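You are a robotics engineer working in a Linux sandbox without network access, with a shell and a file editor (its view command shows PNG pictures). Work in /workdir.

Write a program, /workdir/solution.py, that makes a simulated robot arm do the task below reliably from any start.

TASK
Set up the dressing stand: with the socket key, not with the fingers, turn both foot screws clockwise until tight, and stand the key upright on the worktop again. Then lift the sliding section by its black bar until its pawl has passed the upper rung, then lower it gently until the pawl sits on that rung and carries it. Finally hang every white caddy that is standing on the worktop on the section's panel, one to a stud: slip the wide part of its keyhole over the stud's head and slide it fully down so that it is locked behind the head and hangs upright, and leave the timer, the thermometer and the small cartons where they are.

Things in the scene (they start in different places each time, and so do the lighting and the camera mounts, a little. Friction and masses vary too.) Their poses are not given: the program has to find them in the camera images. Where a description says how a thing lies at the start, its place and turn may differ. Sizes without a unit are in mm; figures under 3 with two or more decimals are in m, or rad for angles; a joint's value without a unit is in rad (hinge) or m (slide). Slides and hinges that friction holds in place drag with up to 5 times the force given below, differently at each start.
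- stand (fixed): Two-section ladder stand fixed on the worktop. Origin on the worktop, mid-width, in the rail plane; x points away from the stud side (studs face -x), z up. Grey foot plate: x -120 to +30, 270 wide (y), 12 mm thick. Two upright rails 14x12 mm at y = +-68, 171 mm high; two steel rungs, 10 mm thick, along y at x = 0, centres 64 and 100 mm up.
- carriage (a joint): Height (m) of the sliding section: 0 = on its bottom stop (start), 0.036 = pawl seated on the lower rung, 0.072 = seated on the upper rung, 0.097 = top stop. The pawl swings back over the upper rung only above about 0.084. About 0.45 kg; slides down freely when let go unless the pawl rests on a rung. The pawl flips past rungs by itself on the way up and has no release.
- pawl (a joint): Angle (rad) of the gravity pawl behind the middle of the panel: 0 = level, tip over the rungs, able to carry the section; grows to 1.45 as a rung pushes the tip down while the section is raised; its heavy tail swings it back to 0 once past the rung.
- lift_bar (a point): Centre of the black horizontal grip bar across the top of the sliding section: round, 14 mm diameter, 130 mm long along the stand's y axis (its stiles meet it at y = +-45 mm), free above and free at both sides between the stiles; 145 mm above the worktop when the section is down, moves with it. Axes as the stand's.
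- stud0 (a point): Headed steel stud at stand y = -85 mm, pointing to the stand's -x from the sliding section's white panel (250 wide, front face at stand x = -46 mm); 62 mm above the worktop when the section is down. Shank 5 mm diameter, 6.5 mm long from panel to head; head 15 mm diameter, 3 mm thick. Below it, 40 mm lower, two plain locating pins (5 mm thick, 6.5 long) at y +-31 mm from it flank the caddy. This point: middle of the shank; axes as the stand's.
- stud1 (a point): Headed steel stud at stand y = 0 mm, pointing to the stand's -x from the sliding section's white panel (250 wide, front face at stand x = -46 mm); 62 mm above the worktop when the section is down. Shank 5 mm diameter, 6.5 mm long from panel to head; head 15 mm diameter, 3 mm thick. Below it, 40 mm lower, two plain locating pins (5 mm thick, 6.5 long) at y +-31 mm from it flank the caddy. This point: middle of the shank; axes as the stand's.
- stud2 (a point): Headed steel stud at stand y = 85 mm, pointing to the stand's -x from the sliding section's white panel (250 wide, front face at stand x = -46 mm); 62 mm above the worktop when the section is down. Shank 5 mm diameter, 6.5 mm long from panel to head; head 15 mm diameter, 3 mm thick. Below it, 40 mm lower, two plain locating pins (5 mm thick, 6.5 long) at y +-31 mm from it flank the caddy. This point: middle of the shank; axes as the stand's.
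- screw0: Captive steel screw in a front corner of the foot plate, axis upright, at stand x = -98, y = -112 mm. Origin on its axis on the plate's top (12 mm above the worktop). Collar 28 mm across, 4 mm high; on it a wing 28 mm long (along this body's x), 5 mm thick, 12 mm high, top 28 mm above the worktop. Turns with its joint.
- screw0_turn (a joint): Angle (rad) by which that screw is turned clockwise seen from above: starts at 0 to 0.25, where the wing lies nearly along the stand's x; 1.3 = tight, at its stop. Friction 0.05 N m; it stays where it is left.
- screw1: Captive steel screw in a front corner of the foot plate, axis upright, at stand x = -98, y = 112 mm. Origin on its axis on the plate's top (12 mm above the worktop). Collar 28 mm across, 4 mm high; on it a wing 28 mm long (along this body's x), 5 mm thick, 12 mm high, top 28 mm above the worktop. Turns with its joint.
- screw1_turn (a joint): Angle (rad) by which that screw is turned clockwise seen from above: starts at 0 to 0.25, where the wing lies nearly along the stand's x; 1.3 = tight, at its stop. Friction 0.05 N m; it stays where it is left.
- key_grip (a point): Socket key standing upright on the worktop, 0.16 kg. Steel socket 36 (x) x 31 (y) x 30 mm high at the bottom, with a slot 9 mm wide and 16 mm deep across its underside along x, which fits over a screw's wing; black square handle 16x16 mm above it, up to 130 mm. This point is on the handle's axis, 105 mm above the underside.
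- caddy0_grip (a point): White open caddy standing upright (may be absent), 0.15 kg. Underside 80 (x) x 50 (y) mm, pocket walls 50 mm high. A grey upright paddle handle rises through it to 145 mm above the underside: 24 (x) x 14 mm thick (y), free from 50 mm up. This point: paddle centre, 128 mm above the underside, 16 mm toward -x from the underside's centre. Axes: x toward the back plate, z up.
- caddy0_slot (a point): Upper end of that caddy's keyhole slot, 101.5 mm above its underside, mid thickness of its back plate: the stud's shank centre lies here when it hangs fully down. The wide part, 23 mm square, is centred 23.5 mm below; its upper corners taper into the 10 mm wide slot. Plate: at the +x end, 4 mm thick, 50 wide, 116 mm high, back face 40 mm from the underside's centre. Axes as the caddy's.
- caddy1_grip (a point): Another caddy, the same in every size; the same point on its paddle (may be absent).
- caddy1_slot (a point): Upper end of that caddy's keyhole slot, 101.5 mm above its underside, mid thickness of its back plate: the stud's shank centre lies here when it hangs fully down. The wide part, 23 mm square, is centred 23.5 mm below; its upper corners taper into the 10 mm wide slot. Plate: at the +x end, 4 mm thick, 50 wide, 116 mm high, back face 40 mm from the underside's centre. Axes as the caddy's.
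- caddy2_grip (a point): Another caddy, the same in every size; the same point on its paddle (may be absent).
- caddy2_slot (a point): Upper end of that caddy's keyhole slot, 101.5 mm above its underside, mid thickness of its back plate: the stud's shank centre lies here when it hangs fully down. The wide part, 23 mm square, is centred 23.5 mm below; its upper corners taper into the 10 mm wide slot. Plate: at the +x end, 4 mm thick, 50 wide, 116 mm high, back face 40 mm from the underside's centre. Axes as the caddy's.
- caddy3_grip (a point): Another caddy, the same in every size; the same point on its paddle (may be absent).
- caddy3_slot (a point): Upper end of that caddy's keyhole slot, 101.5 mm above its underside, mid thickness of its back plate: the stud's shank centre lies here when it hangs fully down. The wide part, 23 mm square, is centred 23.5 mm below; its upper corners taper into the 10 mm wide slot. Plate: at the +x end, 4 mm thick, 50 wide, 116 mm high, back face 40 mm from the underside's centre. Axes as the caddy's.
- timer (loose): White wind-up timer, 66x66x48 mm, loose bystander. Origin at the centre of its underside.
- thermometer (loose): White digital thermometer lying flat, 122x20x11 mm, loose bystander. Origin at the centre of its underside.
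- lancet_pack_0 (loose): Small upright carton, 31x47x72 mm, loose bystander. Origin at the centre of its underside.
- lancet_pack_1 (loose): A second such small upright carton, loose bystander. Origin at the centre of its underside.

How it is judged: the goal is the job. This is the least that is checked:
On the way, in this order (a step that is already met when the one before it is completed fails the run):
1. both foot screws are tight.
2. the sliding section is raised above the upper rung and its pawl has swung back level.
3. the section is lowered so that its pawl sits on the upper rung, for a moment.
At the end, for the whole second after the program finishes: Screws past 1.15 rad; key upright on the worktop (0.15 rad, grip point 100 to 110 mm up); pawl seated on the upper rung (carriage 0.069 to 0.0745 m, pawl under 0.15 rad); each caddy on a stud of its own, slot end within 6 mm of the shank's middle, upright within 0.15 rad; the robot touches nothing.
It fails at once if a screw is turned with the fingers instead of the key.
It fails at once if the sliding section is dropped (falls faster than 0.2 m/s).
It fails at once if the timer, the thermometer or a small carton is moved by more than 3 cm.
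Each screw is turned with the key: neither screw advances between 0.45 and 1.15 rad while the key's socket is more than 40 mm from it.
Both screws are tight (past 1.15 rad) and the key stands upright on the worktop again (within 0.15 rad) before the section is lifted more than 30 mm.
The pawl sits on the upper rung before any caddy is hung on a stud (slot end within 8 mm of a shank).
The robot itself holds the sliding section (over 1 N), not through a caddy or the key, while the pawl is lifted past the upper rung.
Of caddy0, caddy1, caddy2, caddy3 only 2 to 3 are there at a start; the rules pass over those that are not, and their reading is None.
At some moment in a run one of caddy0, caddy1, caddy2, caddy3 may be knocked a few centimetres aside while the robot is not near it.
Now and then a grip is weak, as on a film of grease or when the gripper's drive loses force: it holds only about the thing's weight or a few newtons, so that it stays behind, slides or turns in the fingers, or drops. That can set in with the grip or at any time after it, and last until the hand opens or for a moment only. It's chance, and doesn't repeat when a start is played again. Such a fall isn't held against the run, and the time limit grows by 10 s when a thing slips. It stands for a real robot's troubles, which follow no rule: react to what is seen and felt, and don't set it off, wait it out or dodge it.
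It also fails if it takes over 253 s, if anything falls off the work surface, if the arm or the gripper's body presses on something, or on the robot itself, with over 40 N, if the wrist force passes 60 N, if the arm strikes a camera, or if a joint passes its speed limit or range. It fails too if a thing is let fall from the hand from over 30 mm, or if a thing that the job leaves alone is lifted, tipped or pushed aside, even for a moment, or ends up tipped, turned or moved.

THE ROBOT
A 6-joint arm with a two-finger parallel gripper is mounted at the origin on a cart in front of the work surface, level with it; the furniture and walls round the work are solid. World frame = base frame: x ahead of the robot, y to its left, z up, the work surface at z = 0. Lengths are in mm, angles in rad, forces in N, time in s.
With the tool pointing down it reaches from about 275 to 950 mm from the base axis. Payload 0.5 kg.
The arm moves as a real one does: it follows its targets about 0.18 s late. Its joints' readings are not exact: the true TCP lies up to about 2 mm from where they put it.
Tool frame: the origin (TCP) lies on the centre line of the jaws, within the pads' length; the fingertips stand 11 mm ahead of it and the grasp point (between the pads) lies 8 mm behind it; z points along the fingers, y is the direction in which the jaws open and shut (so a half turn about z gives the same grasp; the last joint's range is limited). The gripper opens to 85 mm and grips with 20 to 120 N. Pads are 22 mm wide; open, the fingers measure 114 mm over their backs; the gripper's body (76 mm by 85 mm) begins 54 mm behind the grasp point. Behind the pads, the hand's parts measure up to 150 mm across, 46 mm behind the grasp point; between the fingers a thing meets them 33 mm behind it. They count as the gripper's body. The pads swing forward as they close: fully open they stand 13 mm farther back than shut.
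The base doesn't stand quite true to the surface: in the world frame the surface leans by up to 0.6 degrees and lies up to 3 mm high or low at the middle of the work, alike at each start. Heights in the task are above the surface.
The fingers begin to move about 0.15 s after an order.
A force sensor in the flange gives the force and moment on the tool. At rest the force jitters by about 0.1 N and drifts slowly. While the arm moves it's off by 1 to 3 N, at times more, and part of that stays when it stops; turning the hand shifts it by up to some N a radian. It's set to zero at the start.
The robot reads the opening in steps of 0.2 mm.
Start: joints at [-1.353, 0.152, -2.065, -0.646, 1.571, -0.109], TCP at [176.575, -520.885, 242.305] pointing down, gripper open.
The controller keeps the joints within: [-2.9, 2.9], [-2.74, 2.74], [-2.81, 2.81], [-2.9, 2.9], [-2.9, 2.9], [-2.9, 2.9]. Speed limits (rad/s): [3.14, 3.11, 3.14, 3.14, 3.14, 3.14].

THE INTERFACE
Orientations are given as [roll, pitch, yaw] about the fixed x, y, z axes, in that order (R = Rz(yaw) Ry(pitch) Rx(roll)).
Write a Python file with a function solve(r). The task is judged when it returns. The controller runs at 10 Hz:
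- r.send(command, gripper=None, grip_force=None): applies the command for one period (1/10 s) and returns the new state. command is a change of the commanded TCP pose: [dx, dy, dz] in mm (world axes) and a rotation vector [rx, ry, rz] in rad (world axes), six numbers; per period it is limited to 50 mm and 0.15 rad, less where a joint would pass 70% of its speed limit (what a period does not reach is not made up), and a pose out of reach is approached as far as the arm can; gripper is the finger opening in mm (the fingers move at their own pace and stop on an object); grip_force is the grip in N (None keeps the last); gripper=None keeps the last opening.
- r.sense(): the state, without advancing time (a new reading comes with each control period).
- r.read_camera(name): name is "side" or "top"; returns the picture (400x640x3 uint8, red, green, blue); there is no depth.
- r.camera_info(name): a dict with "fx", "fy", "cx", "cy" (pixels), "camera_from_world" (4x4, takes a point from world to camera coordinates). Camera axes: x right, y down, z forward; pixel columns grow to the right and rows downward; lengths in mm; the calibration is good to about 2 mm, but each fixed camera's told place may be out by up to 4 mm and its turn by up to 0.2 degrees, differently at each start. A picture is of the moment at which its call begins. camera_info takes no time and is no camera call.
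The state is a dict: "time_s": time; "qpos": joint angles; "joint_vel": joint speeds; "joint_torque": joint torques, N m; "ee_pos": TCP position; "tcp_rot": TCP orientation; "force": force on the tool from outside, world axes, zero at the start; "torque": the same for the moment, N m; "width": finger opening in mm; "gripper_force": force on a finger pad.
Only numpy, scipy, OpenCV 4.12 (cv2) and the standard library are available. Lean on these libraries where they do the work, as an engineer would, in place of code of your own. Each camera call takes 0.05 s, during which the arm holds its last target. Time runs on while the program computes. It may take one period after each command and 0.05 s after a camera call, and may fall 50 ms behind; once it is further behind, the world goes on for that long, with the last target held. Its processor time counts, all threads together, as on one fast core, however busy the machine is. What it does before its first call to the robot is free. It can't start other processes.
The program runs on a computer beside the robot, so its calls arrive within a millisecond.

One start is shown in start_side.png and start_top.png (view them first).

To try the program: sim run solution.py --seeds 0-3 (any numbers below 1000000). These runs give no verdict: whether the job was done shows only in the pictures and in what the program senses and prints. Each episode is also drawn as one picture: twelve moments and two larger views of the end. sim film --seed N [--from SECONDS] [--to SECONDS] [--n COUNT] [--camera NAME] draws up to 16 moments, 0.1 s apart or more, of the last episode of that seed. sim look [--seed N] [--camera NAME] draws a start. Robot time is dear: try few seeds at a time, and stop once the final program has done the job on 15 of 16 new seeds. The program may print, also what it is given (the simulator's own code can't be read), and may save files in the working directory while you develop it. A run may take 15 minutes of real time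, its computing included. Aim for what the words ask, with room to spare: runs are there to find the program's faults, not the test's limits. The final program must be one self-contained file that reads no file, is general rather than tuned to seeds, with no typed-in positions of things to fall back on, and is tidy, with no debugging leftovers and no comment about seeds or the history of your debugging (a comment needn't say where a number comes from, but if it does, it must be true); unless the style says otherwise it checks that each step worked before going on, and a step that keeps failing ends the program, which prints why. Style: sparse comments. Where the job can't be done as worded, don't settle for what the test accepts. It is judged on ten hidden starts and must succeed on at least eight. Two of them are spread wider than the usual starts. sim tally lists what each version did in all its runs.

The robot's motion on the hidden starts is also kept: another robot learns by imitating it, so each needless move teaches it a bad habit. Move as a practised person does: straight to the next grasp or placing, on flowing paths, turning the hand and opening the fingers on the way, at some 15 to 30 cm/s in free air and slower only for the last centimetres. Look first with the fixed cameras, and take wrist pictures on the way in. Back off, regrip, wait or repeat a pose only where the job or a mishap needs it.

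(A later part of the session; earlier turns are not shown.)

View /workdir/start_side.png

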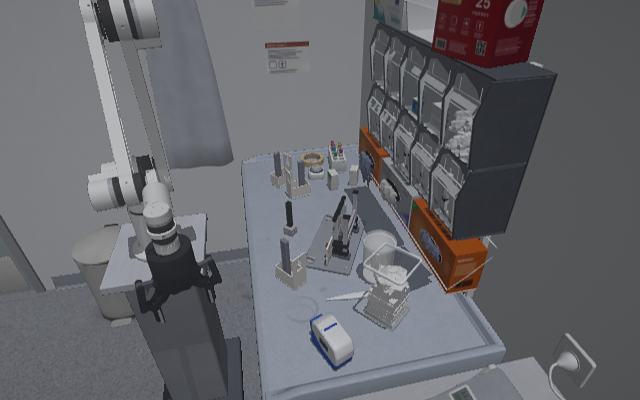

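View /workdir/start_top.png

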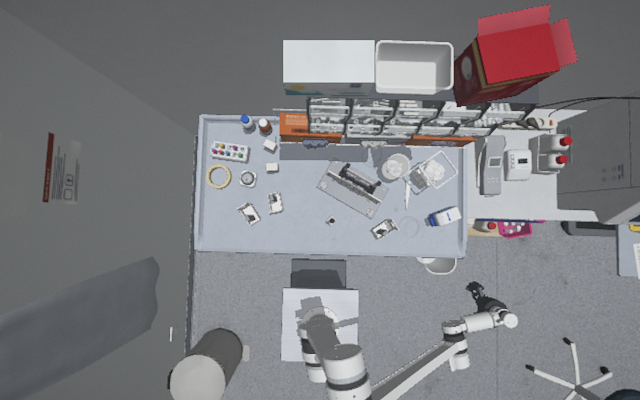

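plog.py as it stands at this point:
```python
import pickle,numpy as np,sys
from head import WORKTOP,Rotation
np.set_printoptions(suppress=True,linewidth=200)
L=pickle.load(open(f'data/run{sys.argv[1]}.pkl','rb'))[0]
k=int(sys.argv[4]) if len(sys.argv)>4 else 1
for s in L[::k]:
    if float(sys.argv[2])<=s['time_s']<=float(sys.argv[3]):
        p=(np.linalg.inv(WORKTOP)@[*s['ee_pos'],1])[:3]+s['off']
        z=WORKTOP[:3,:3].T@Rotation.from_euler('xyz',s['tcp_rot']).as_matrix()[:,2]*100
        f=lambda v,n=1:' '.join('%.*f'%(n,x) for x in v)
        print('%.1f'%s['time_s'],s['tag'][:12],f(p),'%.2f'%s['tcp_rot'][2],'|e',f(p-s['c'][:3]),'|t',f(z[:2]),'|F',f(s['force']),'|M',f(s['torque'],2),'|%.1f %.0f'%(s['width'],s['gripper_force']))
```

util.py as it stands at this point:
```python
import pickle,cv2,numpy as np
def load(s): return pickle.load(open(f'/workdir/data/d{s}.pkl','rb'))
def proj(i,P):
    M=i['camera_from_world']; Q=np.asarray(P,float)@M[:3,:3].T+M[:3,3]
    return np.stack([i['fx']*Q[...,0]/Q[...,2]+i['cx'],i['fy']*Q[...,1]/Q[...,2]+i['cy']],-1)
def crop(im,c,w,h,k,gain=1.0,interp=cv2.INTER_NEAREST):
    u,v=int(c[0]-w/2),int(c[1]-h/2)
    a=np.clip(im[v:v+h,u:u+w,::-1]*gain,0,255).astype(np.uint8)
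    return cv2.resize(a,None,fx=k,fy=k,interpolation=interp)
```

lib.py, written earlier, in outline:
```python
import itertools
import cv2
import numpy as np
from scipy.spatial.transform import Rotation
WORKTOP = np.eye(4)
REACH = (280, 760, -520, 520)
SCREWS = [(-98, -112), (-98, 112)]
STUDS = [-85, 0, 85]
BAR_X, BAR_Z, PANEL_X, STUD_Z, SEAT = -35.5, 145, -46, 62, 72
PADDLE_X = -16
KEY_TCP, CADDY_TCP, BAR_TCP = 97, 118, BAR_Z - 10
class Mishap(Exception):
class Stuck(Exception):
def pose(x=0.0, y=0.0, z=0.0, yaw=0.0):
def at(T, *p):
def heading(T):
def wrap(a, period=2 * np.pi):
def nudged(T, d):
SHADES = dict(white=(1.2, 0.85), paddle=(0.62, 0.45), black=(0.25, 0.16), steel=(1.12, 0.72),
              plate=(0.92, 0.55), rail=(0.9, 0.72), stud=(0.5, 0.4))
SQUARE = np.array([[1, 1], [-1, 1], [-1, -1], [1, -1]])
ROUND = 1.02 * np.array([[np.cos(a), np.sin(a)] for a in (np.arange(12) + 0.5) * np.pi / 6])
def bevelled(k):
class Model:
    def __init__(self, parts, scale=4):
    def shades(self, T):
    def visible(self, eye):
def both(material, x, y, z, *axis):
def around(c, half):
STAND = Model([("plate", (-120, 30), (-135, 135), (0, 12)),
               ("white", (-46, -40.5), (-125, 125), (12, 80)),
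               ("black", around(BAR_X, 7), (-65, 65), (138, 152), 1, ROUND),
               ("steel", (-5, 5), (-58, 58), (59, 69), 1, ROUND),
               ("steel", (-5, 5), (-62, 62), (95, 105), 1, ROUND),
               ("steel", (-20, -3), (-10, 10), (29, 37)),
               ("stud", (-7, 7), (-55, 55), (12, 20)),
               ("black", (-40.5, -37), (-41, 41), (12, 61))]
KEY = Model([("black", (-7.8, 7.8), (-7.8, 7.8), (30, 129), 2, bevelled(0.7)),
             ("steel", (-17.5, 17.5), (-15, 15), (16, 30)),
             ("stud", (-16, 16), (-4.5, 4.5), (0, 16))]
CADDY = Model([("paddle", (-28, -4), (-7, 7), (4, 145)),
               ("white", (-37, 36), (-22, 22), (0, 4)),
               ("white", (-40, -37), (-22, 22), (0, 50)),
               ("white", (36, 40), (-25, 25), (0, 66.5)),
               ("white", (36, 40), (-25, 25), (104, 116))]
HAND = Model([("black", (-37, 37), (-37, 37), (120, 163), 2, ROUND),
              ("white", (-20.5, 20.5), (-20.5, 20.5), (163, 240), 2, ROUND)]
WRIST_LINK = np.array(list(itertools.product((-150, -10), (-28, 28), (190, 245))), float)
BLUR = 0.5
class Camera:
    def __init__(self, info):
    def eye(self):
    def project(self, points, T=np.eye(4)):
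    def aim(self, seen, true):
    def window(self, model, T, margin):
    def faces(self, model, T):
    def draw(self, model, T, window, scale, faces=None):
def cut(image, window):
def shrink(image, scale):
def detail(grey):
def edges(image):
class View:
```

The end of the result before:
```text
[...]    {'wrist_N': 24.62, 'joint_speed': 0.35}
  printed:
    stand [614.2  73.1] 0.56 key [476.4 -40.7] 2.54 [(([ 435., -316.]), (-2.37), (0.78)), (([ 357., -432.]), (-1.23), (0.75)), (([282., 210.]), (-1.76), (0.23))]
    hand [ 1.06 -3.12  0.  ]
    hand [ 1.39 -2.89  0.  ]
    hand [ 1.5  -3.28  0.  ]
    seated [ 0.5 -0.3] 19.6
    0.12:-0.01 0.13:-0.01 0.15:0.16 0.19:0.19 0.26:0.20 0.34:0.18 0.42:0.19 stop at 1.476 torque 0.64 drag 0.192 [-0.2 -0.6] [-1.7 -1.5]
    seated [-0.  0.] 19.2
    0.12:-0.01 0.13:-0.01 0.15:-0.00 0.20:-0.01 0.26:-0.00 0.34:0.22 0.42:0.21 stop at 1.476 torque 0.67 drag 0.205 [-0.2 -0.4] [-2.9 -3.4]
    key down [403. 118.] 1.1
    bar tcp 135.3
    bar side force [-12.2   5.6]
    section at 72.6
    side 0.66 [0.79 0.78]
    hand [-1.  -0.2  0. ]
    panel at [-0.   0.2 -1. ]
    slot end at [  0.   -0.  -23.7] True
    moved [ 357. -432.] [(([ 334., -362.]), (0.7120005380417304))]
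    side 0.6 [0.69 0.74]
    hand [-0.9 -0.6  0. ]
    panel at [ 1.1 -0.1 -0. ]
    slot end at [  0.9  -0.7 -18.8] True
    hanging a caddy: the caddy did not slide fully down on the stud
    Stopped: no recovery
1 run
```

```bash
cd /workdir; python3 plog.py 3 45.6 49; python3 plog.py 3 22.8 28.5 2; sim film --seed 3 --from 28 --to 48.8 --n 12
```

```text
45.6 feel<hang<do 565.7 -57.9 174.9 0.56 |e -1.8 -1.4 0.4 |t 0.2 -0.0 |F -2.3 -0.5 -2.0 |M -0.03 0.05 0.00 |13.0 73
45.7 feel<hang<do 567.1 -57.1 175.0 0.56 |e -1.5 -1.4 0.5 |t 0.3 -0.1 |F -2.0 -0.4 -1.7 |M -0.02 0.04 0.01 |13.0 73
45.8 feel<hang<do 568.2 -56.3 174.8 0.56 |e -1.7 -1.4 0.3 |t 0.2 -0.0 |F -1.8 -0.4 -2.0 |M -0.02 0.05 0.00 |13.0 73
45.9 feel<hang<do 569.3 -55.5 174.7 0.56 |e -1.8 -1.3 0.2 |t 0.1 -0.0 |F -2.0 -0.3 -1.9 |M -0.03 0.04 0.01 |13.0 73
46.0 feel<hang<do 570.4 -54.8 174.6 0.56 |e -1.9 -1.3 0.1 |t 0.1 -0.0 |F -1.7 -0.5 -1.6 |M -0.03 0.05 -0.00 |13.0 73
46.1 feel<hang<do 571.6 -54.0 174.6 0.56 |e -1.9 -1.3 0.1 |t 0.0 -0.0 |F -1.9 -0.7 -2.2 |M -0.03 0.04 -0.00 |13.0 73
46.2 feel<hang<do 572.8 -53.2 174.6 0.56 |e -2.0 -1.3 0.1 |t 0.0 -0.0 |F -1.9 -0.4 -1.6 |M -0.03 0.05 0.00 |13.0 73
46.3 feel<hang<do 573.9 -52.6 174.5 0.56 |e -2.1 -1.4 -0.0 |t -0.0 -0.0 |F -5.1 -2.3 -0.8 |M -0.43 0.68 0.07 |13.0 73
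46.4 move<hang<do 573.9 -52.4 173.6 0.56 |e 0.1 0.2 -0.5 |t -0.3 -0.1 |F -6.8 -3.9 -0.7 |M -0.67 1.07 0.10 |13.0 73
46.5 move<hang<do 573.8 -52.4 173.4 0.56 |e 0.1 0.2 0.4 |t -0.4 -0.1 |F -6.7 -3.7 -1.1 |M -0.63 1.03 0.10 |13.0 73
46.6 move<hang<do 573.8 -52.4 173.4 0.56 |e 0.2 0.3 2.7 |t -0.4 -0.1 |F -6.9 -3.9 -0.4 |M -0.63 1.08 0.11 |13.0 73
46.7 move<hang<do 574.1 -52.6 172.6 0.56 |e 0.5 0.0 4.9 |t -0.4 -0.2 |F -9.6 -4.5 0.6 |M -0.82 1.57 0.15 |13.0 73
46.8 move<hang<do 574.3 -53.1 170.6 0.56 |e 0.8 -0.4 6.3 |t -0.3 -0.4 |F -10.9 -6.2 0.6 |M -1.10 1.77 0.12 |13.0 74
46.9 feel<hang<do 574.2 -53.1 167.5 0.56 |e 0.7 -0.3 6.3 |t -0.4 -0.3 |F -10.4 -5.7 0.4 |M -1.04 1.70 0.12 |13.0 74
47.0 feel<hang<do 574.0 -53.1 164.2 0.56 |e 0.7 -0.3 5.6 |t -0.4 -0.3 |F -10.2 -6.1 0.7 |M -1.02 1.69 0.13 |13.0 74
47.1 feel<hang<do 573.9 -53.1 161.3 0.56 |e 0.6 -0.2 4.3 |t -0.4 -0.3 |F -9.8 -6.2 0.2 |M -1.00 1.64 0.12 |13.0 74
47.2 feel<hang<do 573.9 -53.1 159.0 0.56 |e 0.6 -0.2 3.3 |t -0.4 -0.3 |F -10.5 -5.6 0.4 |M -0.97 1.61 0.12 |13.0 74
47.3 feel<hang<do 573.9 -53.1 157.4 0.56 |e 0.6 -0.2 2.5 |t -0.4 -0.3 |F -10.2 -5.9 -0.1 |M -0.97 1.60 0.12 |13.0 74
47.4 feel<hang<do 573.9 -53.1 156.3 0.56 |e 0.6 -0.3 2.3 |t -0.4 -0.3 |F -10.3 -5.6 0.2 |M -0.97 1.62 0.13 |13.0 74
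47.5 feel<hang<do 574.0 -53.2 155.7 0.56 |e 0.7 -0.4 2.6 |t -0.3 -0.4 |F -16.5 -6.9 6.9 |M -1.01 2.55 0.21 |13.0 75
23.0 close<do_sec 584.1 54.3 135.9 -1.01 |e -0.0 0.1 -1.1 |t -0.1 0.0 |F 0.2 -0.0 0.3 |M -0.01 -0.02 -0.00 |28.1 0
23.2 close<do_sec 583.6 53.8 135.8 -1.01 |e -0.5 -0.4 -1.2 |t -0.2 -0.2 |F -14.1 -1.2 17.5 |M -0.27 2.55 -0.01 |13.2 23
23.4 move<do_sect 583.6 53.8 135.8 -1.01 |e -0.5 -0.4 -2.4 |t -0.2 -0.2 |F -13.8 -1.1 17.4 |M -0.27 2.53 -0.01 |13.2 23
23.6 move<do_sect 583.4 53.8 136.1 -1.01 |e -0.7 -0.4 -7.0 |t -0.3 -0.2 |F 6.7 -0.1 -6.8 |M -0.19 -1.11 -0.04 |11.9 72
23.8 move<do_sect 583.3 53.8 141.2 -1.01 |e -0.8 -0.4 -12.5 |t -0.3 -0.2 |F 11.9 1.0 -7.3 |M 0.08 -1.97 -0.05 |11.9 72
24.0 move<do_sect 583.3 53.8 152.4 -1.01 |e -0.8 -0.4 -16.3 |t -0.3 -0.2 |F 11.5 1.0 -7.2 |M 0.09 -1.97 -0.05 |11.9 72
24.2 move<do_sect 583.3 53.8 167.1 -1.01 |e -0.8 -0.5 -17.1 |t -0.3 -0.2 |F 11.2 0.1 -8.3 |M 0.08 -1.98 -0.04 |11.9 71
24.4 move<do_sect 583.3 53.8 182.4 -1.01 |e -0.8 -0.5 -17.3 |t -0.3 -0.2 |F 11.2 0.2 -7.9 |M 0.07 -1.91 -0.03 |11.9 72
24.6 move<do_sect 583.3 53.8 197.5 -1.01 |e -0.8 -0.5 -16.1 |t -0.3 -0.2 |F 11.0 1.0 -7.3 |M 0.07 -1.93 -0.03 |11.9 72
24.8 settle<do_se 583.3 53.8 210.5 -1.01 |e -0.8 -0.5 -12.4 |t -0.3 -0.2 |F 10.6 -0.2 -7.0 |M 0.04 -1.83 0.00 |11.9 72
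25.0 settle<do_se 583.3 53.8 218.9 -1.01 |e -0.8 -0.5 -8.0 |t -0.3 -0.2 |F 9.9 0.5 -6.3 |M 0.03 -1.75 0.01 |11.9 72
25.2 settle<do_se 583.3 53.8 222.3 -1.01 |e -0.8 -0.5 -5.0 |t -0.3 -0.2 |F 10.2 0.8 -7.0 |M 0.04 -1.77 -0.02 |11.9 72
25.4 settle<do_se 583.3 53.8 222.8 -1.01 |e -0.8 -0.5 -4.5 |t -0.4 -0.2 |F 10.7 0.8 -6.8 |M 0.05 -1.82 -0.03 |11.9 72
25.6 move<do_sect 583.3 53.8 222.8 -1.01 |e -0.8 -0.5 -2.9 |t -0.4 -0.2 |F 10.6 0.7 -6.8 |M 0.05 -1.82 -0.03 |11.9 72
25.8 move<do_sect 583.4 53.8 222.9 -1.01 |e -0.7 -0.5 2.5 |t -0.3 -0.2 |F 5.6 1.0 -6.4 |M 0.02 -0.94 -0.02 |11.9 72
26.0 feel<do_sect 583.4 53.8 219.6 -1.01 |e -0.6 -0.5 5.1 |t -0.1 -0.2 |F 0.9 -0.6 -6.4 |M -0.08 -0.07 -0.01 |11.9 72
26.2 feel<do_sect 583.4 53.8 213.6 -1.01 |e -0.7 -0.4 2.0 |t -0.2 -0.1 |F 0.3 -0.7 -5.6 |M -0.23 0.07 -0.02 |11.9 72
26.4 feel<do_sect 583.5 53.8 210.8 -1.01 |e -0.6 -0.4 1.0 |t -0.2 -0.1 |F -1.5 -1.5 -5.9 |M -0.36 0.36 -0.04 |11.9 72
26.6 feel<do_sect 583.5 53.8 209.0 -1.01 |e -0.6 -0.4 0.9 |t -0.2 -0.1 |F -3.4 -2.1 -5.6 |M -0.47 0.63 -0.04 |11.9 72
26.8 feel<do_sect 583.6 53.8 207.9 -1.01 |e -0.5 -0.4 1.6 |t -0.1 -0.1 |F -12.6 -2.7 3.6 |M -0.57 2.33 -0.01 |11.9 73
27.0 settle<do_se 583.6 53.8 207.9 -1.01 |e -0.5 -0.4 -0.1 |t -0.0 -0.1 |F -14.5 -3.0 6.0 |M -0.59 2.65 -0.00 |11.9 73
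27.2 settle<relea 584.2 54.4 208.4 -1.01 |e 0.1 0.2 0.4 |t 0.3 0.2 |F -0.4 -0.0 1.6 |M 0.03 0.00 -0.00 |17.9 0
27.4 move<do_sect 584.5 54.4 208.6 -1.01 |e 0.4 0.2 -1.2 |t 0.4 0.2 |F -0.1 -0.3 -0.4 |M -0.01 -0.00 0.00 |37.9 0
27.6 move<do_sect 583.2 54.3 208.7 -1.01 |e -0.9 0.1 -16.8 |t -0.6 0.2 |F -0.1 0.1 -2.2 |M -0.02 0.00 -0.01 |37.9 0
27.9 move<do_cadd 582.3 54.0 230.4 -1.01 |e 8.4 6.2 -17.9 |t -0.2 0.1 |F 0.2 0.3 -0.9 |M 0.01 -0.02 -0.00 |43.2 0
28.1 move<do_cadd 571.6 43.1 252.9 -1.02 |e 26.6 22.7 -0.5 |t 1.0 0.0 |F 0.9 0.8 0.3 |M 0.04 -0.02 -0.00 |44.1 0
28.3 move<do_cadd 544.3 12.2 255.8 -1.09 |e 20.5 37.7 9.0 |t 0.6 -0.0 |F -0.6 -0.1 -1.6 |M 0.03 0.03 0.00 |44.1 0
28.5 move<do_cadd 525.0 -33.7 249.3 -1.25 |e 15.2 42.6 11.0 |t 0.5 -0.1 |F 0.0 1.7 -0.8 |M 0.00 0.01 -0.00 |44.1 0
picture: /workdir/pics/part_0_3.png
```

```bash
cd /workdir; python3 plog.py 3 34 38; sim film --seed 3 --from 46 --to 48.8 --n 2 --camera side; python3 - <<'E'
from util import *
L,P,I=pickle.load(open('data/run3.pkl','rb'))
ims=[crop(p[2],proj(I['side'],[540,0,120]),110,110,7,1.5) for p in P if p[0]=='side' and p[1]['time_s']>30 and abs(p[1]['ee_pos'][0]-540)<60]
cv2.imwrite('z1.png',np.hstack(ims))
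E
ls pics
```

View /workdir/z1.png

```text
34.1 move<do_cadd 486.3 -30.2 188.5 0.34 |e -4.8 -21.0 4.6 |t 0.3 -0.3 |F -0.4 -1.0 -1.8 |M -0.01 0.04 0.00 |13.2 69
34.2 move<do_cadd 487.2 -19.4 186.2 0.43 |e -7.9 -16.6 3.9 |t -0.1 -0.2 |F -1.6 -1.1 -3.0 |M 0.02 0.08 -0.01 |13.2 69
34.3 move<do_cadd 490.2 -11.2 184.8 0.49 |e -9.5 -12.6 4.3 |t -0.1 -0.2 |F -1.8 -0.3 -3.0 |M 0.01 0.07 0.00 |13.2 69
34.4 move<do_cadd 495.0 -5.1 183.4 0.53 |e -9.9 -9.6 4.9 |t 0.0 -0.2 |F -1.5 -0.8 -1.9 |M -0.01 0.06 0.00 |13.2 69
34.5 feel<hang<do 502.4 1.6 179.8 0.55 |e -7.1 -5.9 3.1 |t -0.0 -0.1 |F -1.6 0.1 -1.8 |M -0.03 0.04 0.01 |13.2 69
34.6 feel<hang<do 506.2 4.7 177.9 0.56 |e -7.1 -5.1 2.5 |t -0.1 -0.1 |F -1.4 -0.5 -2.0 |M -0.02 0.05 -0.00 |13.2 69
34.7 feel<hang<do 510.3 7.6 176.5 0.56 |e -5.5 -3.8 1.7 |t -0.1 -0.0 |F -1.6 -0.5 -2.2 |M -0.03 0.04 0.00 |13.2 69
34.8 feel<hang<do 513.6 9.9 175.3 0.56 |e -3.8 -2.6 0.8 |t -0.1 -0.0 |F -1.5 0.0 -1.8 |M -0.03 0.03 0.00 |13.2 69
34.9 feel<hang<do 515.9 11.5 174.7 0.56 |e -2.8 -1.8 0.2 |t -0.1 -0.0 |F -1.5 -0.3 -1.7 |M -0.03 0.05 -0.00 |13.2 69
35.0 feel<hang<do 517.6 12.5 174.6 0.56 |e -2.3 -1.5 0.1 |t -0.0 -0.0 |F -1.7 -0.2 -2.6 |M -0.03 0.05 0.00 |13.2 69
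35.1 feel<hang<do 519.1 13.4 174.7 0.56 |e -2.0 -1.4 0.2 |t 0.1 -0.0 |F -1.5 -0.4 -2.0 |M -0.03 0.05 -0.00 |13.2 69
35.2 feel<hang<do 520.6 14.2 174.9 0.56 |e -1.8 -1.4 0.4 |t 0.2 -0.0 |F -1.8 -0.9 -2.4 |M -0.03 0.06 0.00 |13.2 69
35.3 feel<hang<do 522.0 14.9 174.9 0.56 |e -1.6 -1.3 0.4 |t 0.2 -0.0 |F -2.2 -0.5 -1.7 |M -0.03 0.07 -0.00 |13.2 69
35.4 feel<hang<do 523.2 15.7 174.9 0.56 |e -1.5 -1.3 0.4 |t 0.3 -0.0 |F -1.7 -0.1 -1.8 |M -0.03 0.05 0.00 |13.2 69
35.5 feel<hang<do 524.2 16.5 174.7 0.56 |e -1.8 -1.3 0.2 |t 0.1 -0.0 |F -2.1 -0.6 -1.9 |M -0.03 0.05 -0.00 |13.2 69
35.6 feel<hang<do 525.3 17.3 174.6 0.56 |e -1.9 -1.3 0.1 |t 0.1 -0.0 |F -2.1 -0.5 -2.0 |M -0.03 0.05 -0.01 |13.2 69
35.7 feel<hang<do 526.5 18.0 174.6 0.56 |e -1.9 -1.3 0.1 |t 0.1 -0.0 |F -1.4 -0.8 -1.6 |M -0.04 0.04 0.00 |13.2 69
35.8 feel<hang<do 527.4 18.7 174.3 0.56 |e -2.3 -1.4 -0.2 |t -0.1 -0.0 |F -3.5 -2.3 -1.2 |M -0.48 0.64 0.06 |13.2 70
35.9 feel<hang<do 527.6 19.1 173.5 0.56 |e -3.3 -1.8 -1.0 |t -0.4 -0.1 |F -7.4 -3.9 -0.3 |M -0.88 1.39 0.15 |13.2 70
36.0 move<hang<do 527.6 19.2 172.6 0.56 |e -0.0 0.4 -1.5 |t -0.6 -0.2 |F -9.7 -5.5 -0.1 |M -1.03 1.68 0.18 |13.2 70
36.1 move<hang<do 527.6 19.2 172.6 0.56 |e -0.0 0.4 -0.4 |t -0.7 -0.2 |F -9.4 -5.4 -0.6 |M -0.99 1.63 0.17 |13.2 70
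36.2 move<hang<do 527.6 19.2 172.6 0.56 |e 0.0 0.4 1.8 |t -0.7 -0.2 |F -9.7 -5.4 -0.3 |M -0.99 1.63 0.18 |13.2 70
36.3 move<hang<do 527.7 19.1 172.1 0.56 |e 0.2 0.4 4.4 |t -0.5 -0.3 |F -11.8 -5.9 0.6 |M -1.15 2.07 0.20 |13.2 70
36.4 move<hang<do 527.7 19.0 170.0 0.56 |e 0.3 0.3 5.7 |t -0.4 -0.3 |F -11.3 -6.4 0.3 |M -1.17 1.94 0.18 |13.2 70
36.5 feel<hang<do 527.7 19.0 167.0 0.56 |e 0.4 0.4 5.8 |t -0.4 -0.3 |F -10.8 -6.1 0.1 |M -1.09 1.85 0.19 |13.2 70
36.6 feel<hang<do 527.7 19.0 163.8 0.56 |e 0.4 0.4 5.2 |t -0.4 -0.3 |F -10.6 -5.5 0.7 |M -1.04 1.75 0.17 |13.2 70
36.7 feel<hang<do 527.7 19.0 161.0 0.56 |e 0.5 0.4 4.1 |t -0.4 -0.3 |F -9.8 -5.3 0.3 |M -1.00 1.69 0.16 |13.2 70
36.8 feel<hang<do 527.7 19.0 158.7 0.56 |e 0.5 0.4 3.0 |t -0.4 -0.3 |F -9.9 -5.3 0.2 |M -0.98 1.66 0.17 |13.2 70
36.9 feel<hang<do 527.7 19.0 157.2 0.56 |e 0.5 0.4 2.3 |t -0.4 -0.3 |F -9.9 -5.2 0.4 |M -0.98 1.65 0.18 |13.2 70
37.0 feel<hang<do 527.7 19.0 156.0 0.56 |e 0.5 0.4 2.0 |t -0.4 -0.3 |F -9.8 -5.6 0.5 |M -0.98 1.67 0.18 |13.2 70
37.1 feel<hang<do 527.7 19.0 155.1 0.56 |e 0.5 0.4 2.0 |t -0.4 -0.3 |F -9.0 -5.6 0.3 |M -0.99 1.68 0.18 |13.2 70
37.2 feel<hang<do 527.7 19.0 154.2 0.56 |e 0.5 0.4 2.0 |t -0.4 -0.3 |F -9.4 -5.0 0.2 |M -0.99 1.67 0.17 |13.2 70
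37.3 feel<hang<do 527.7 18.9 153.3 0.56 |e 0.5 0.4 1.9 |t -0.4 -0.3 |F -9.3 -5.0 0.7 |M -0.99 1.68 0.18 |13.2 70
37.4 feel<hang<do 527.7 18.9 152.4 0.56 |e 0.5 0.4 1.9 |t -0.4 -0.3 |F -9.3 -5.1 0.6 |M -0.99 1.68 0.18 |13.2 70
37.5 feel<hang<do 527.7 18.9 151.6 0.56 |e 0.5 0.4 1.9 |t -0.4 -0.3 |F -9.2 -5.2 0.5 |M -0.98 1.68 0.18 |13.2 70
37.6 feel<hang<do 527.8 18.9 150.8 0.56 |e 0.6 0.3 2.1 |t -0.4 -0.3 |F -14.6 -6.6 6.6 |M -1.13 2.57 0.20 |13.2 71
37.7 settle<relea 527.8 18.8 150.6 0.56 |e 0.6 0.2 -0.3 |t -0.3 -0.3 |F -17.1 -6.8 9.9 |M -1.16 3.03 0.20 |13.2 71
37.8 settle<relea 528.6 19.6 151.1 0.56 |e 1.4 1.1 0.2 |t 0.1 0.0 |F -0.9 -0.8 0.3 |M -0.06 -0.03 0.00 |19.2 0
37.9 settle<relea 528.7 19.7 151.2 0.56 |e 1.5 1.1 0.3 |t 0.1 0.0 |F -1.6 0.1 -0.2 |M 0.00 0.04 0.00 |34.0 0
picture: /workdir/pics/part_1_3.png
film_26_3.png
film_51_3.png
film_52_3.png
film_53_3.png
look_1.png
part_0_3.png
part_1_3.png
```

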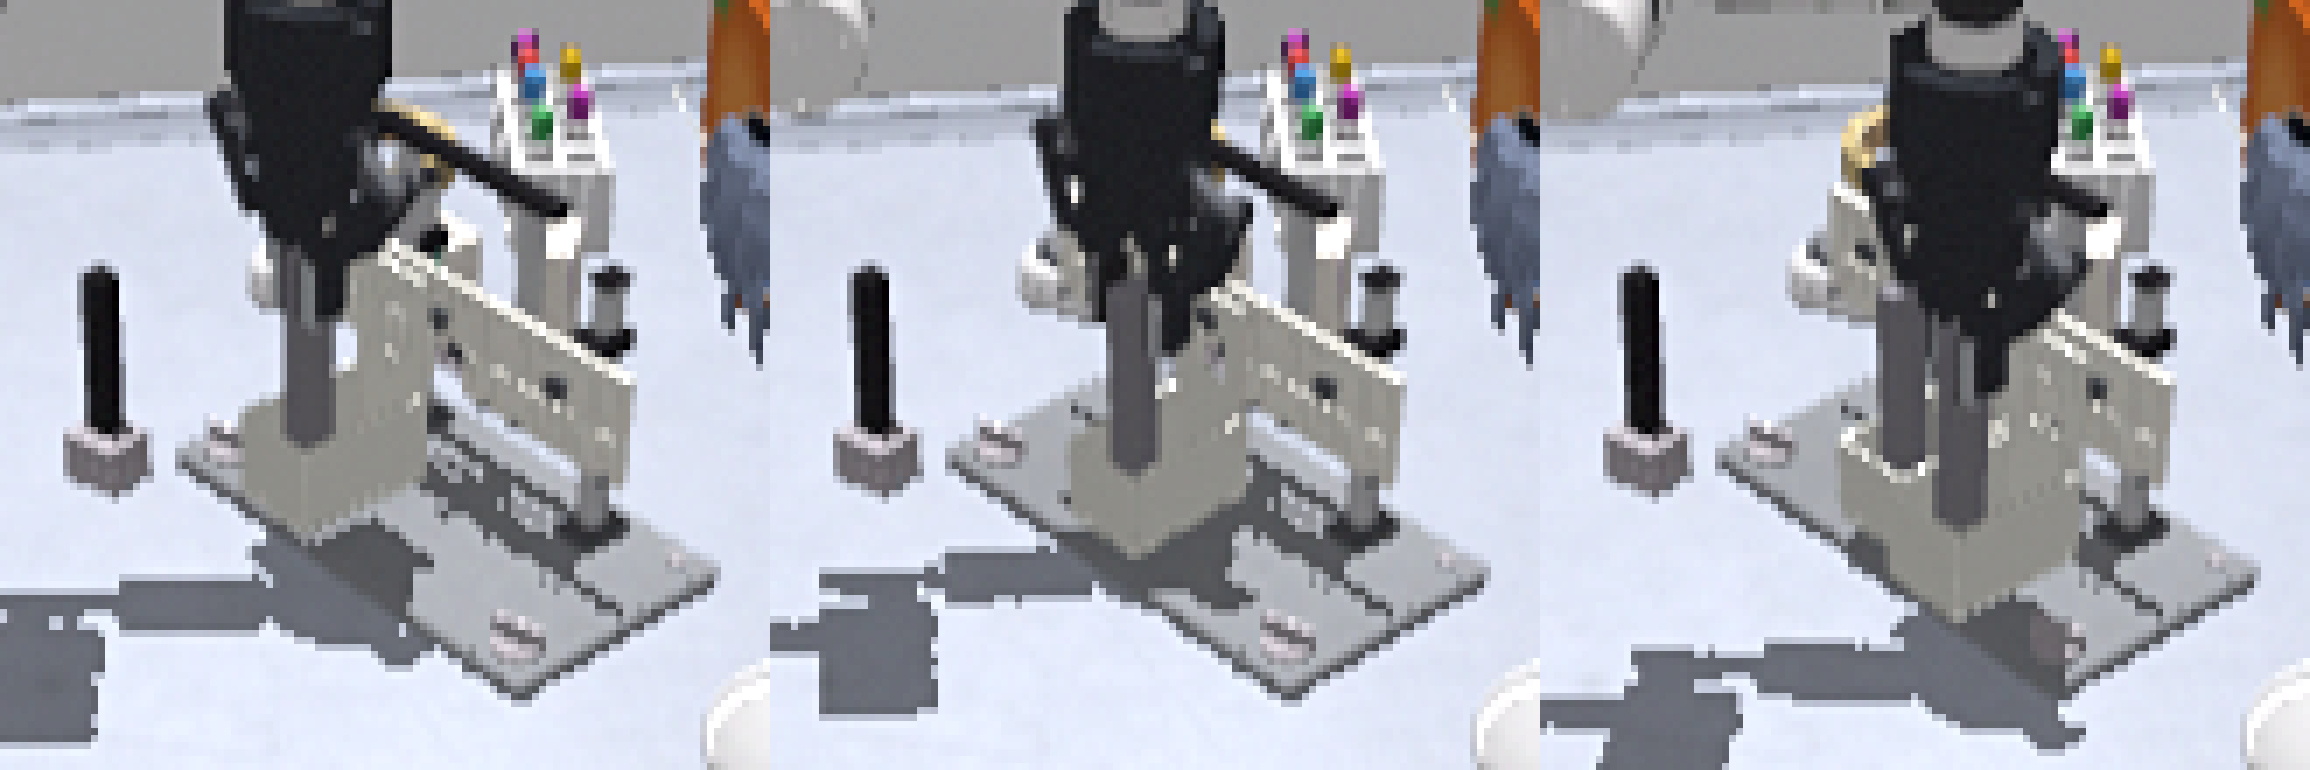

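```bash
cd /workdir; python3 plog.py 3 41.2 44.6 | cut -d'|' -f1,4,5,6; python3 - <<'E'
from lib import *
import pickle
L,P,I=pickle.load(open('data/run3.pkl','rb'))
class R:
    def __init__(s): s.k=0
top=View(Camera(I['top']),P[0][2]);side=View(Camera(I['side']),P[1][2]);S=find_stand(top,side)
for n,st,im,k in P:
    if n=='side' and st['time_s']>30 and 'do_caddy' in L[k-1]['tag'] and 10<st['width']<15:
        T=pose(*st['ee_pos']);T[:3,:3]=Rotation.from_euler('xyz',st['tcp_rot']).as_matrix()@DOWN
        H=pose(*L[k-1]['off'])@np.linalg.inv(WORKTOP)@T;C=H@pose(16,0,-118)
        v=View(side.camera,im);x,y=C[:3,0],C[:3,1]
        mv=np.array([[*1.2*x,0,0,0],[0,0,1.2,0,0,0],[0,0,0,*0.015*y]])
        F,e=refine([v],CADDY,C,mv,12);D=np.linalg.inv(C)@F
        print(st['time_s'],at(D,38,0,78)-[38,0,78],D[0,2],e,likeness(v,CADDY,C))
E
```

```text
41.3 move<do_cadd 329.9 -348.3 166.6 -1.22 |F 0.8 -0.8 1.1 |M -0.01 -0.01 -0.01 |44.1 0
41.4 move<do_cadd 329.4 -347.8 156.5 -1.22 |F -0.3 -1.1 -0.2 |M -0.01 0.00 0.00 |44.1 0
41.5 settle<close 329.3 -347.7 146.2 -1.22 |F -0.7 -0.8 -0.2 |M -0.00 0.00 -0.00 |44.1 0
41.6 settle<close 329.2 -347.6 136.5 -1.22 |F 0.5 0.6 0.2 |M -0.00 -0.01 -0.00 |44.1 0
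41.7 settle<close 328.9 -347.4 128.0 -1.22 |F -1.1 -0.8 -0.8 |M -0.01 -0.00 -0.00 |44.1 0
41.8 close<do_cad 328.6 -347.2 122.2 -1.22 |F 0.1 -0.5 -0.5 |M -0.01 0.00 -0.00 |44.1 0
41.9 close<do_cad 328.6 -347.2 119.5 -1.22 |F -0.0 -0.6 0.3 |M -0.02 0.00 0.00 |38.1 0
42.0 close<do_cad 328.6 -347.3 118.7 -1.22 |F -0.1 -0.2 0.2 |M -0.01 -0.00 -0.00 |23.2 0
42.1 close<do_cad 328.6 -347.6 118.7 -1.22 |F -0.1 -0.8 -1.1 |M -0.03 0.06 -0.01 |13.2 69
42.2 close<do_cad 328.7 -347.6 118.7 -1.22 |F -0.5 0.0 2.3 |M 0.17 0.18 -0.01 |13.2 70
42.3 move<do_cadd 328.7 -347.6 118.7 -1.22 |F -0.6 0.7 3.0 |M 0.25 0.22 -0.02 |13.2 70
42.4 move<do_cadd 328.7 -347.6 118.7 -1.22 |F -0.4 0.7 3.5 |M 0.23 0.20 -0.02 |13.2 70
42.5 move<do_cadd 327.8 -346.4 118.9 -1.22 |F 0.1 -1.3 -0.3 |M -0.22 -0.15 0.00 |13.2 70
42.6 move<do_cadd 326.1 -344.1 123.0 -1.22 |F -0.3 0.3 -2.2 |M 0.01 -0.00 -0.00 |13.2 69
42.7 move<do_cadd 325.9 -343.9 133.2 -1.22 |F -1.1 0.2 -1.7 |M 0.02 0.01 -0.00 |13.2 69
42.8 move<do_cadd 326.4 -344.6 146.0 -1.22 |F 0.7 -1.0 -1.5 |M 0.01 -0.00 -0.00 |13.2 69
42.9 move<carry<d 326.6 -344.8 159.0 -1.22 |F 0.1 0.6 -1.8 |M 0.01 0.00 0.00 |13.2 69
43.0 move<carry<d 326.6 -344.8 171.6 -1.22 |F -1.7 -0.2 -2.3 |M -0.03 0.06 -0.00 |13.2 69
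43.1 move<carry<d 328.9 -342.1 182.2 -1.19 |F -0.8 -0.3 -2.4 |M -0.05 0.08 -0.00 |13.2 69
43.2 move<carry<d 335.7 -334.3 189.6 -1.14 |F 0.2 -0.5 -0.2 |M -0.05 0.04 -0.01 |13.2 69
43.3 move<carry<d 345.9 -321.9 193.2 -1.05 |F 0.6 0.1 -1.2 |M -0.01 0.05 -0.00 |13.2 69
43.4 move<carry<d 358.9 -306.9 194.7 -0.95 |F -2.4 -1.1 -1.6 |M -0.00 0.02 -0.01 |13.2 69
43.5 move<carry<d 372.7 -290.0 194.8 -0.83 |F -1.2 -1.4 -2.3 |M -0.01 0.01 -0.01 |13.2 69
43.6 move<carry<d 386.0 -271.9 194.8 -0.72 |F 1.3 -0.7 -1.5 |M 0.00 0.01 0.00 |13.2 69
43.7 move<carry<d 398.6 -253.0 194.1 -0.60 |F -1.2 -1.0 -2.0 |M 0.01 0.03 -0.00 |13.2 69
43.8 move<carry<d 411.7 -234.6 192.7 -0.48 |F -1.6 -0.9 -0.9 |M 0.01 0.04 -0.01 |13.2 69
43.9 move<carry<d 425.5 -216.9 191.8 -0.36 |F -1.5 0.1 -2.9 |M 0.00 0.03 -0.01 |13.2 69
44.0 move<carry<d 439.3 -199.1 190.9 -0.24 |F -2.3 -1.2 -2.3 |M -0.00 0.04 -0.00 |13.2 69
44.1 move<carry<d 453.0 -181.3 190.1 -0.12 |F -2.2 0.1 -2.9 |M 0.00 0.04 0.00 |13.2 69
44.2 move<carry<d 466.8 -163.5 189.2 -0.00 |F -2.1 0.4 -3.1 |M -0.01 0.05 0.00 |13.2 69
44.3 move<carry<d 480.8 -145.7 188.5 0.11 |F -1.8 -0.4 -2.4 |M -0.00 0.04 -0.01 |13.2 69
44.4 move<do_cadd 494.8 -128.1 187.9 0.23 |F 0.1 1.0 -1.6 |M 0.00 0.03 0.00 |13.2 69
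44.5 move<do_cadd 508.5 -111.3 187.3 0.34 |F -0.7 1.3 -1.8 |M 0.01 0.02 -0.01 |13.2 69
44.6 move<do_cadd 520.4 -96.4 186.2 0.43 |F -1.3 -0.4 -1.3 |M 0.03 0.02 -0.00 |13.2 69
34.3583 [ 0.08392178  0.0095655  -4.86456071] -0.023178332825252772 0.32064629439727965 0.30021488666534424
44.7917 [-2.48445777  0.00373073 -2.72556203] -0.010101821751642707 0.30442828835843994 0.25027427077293396
```

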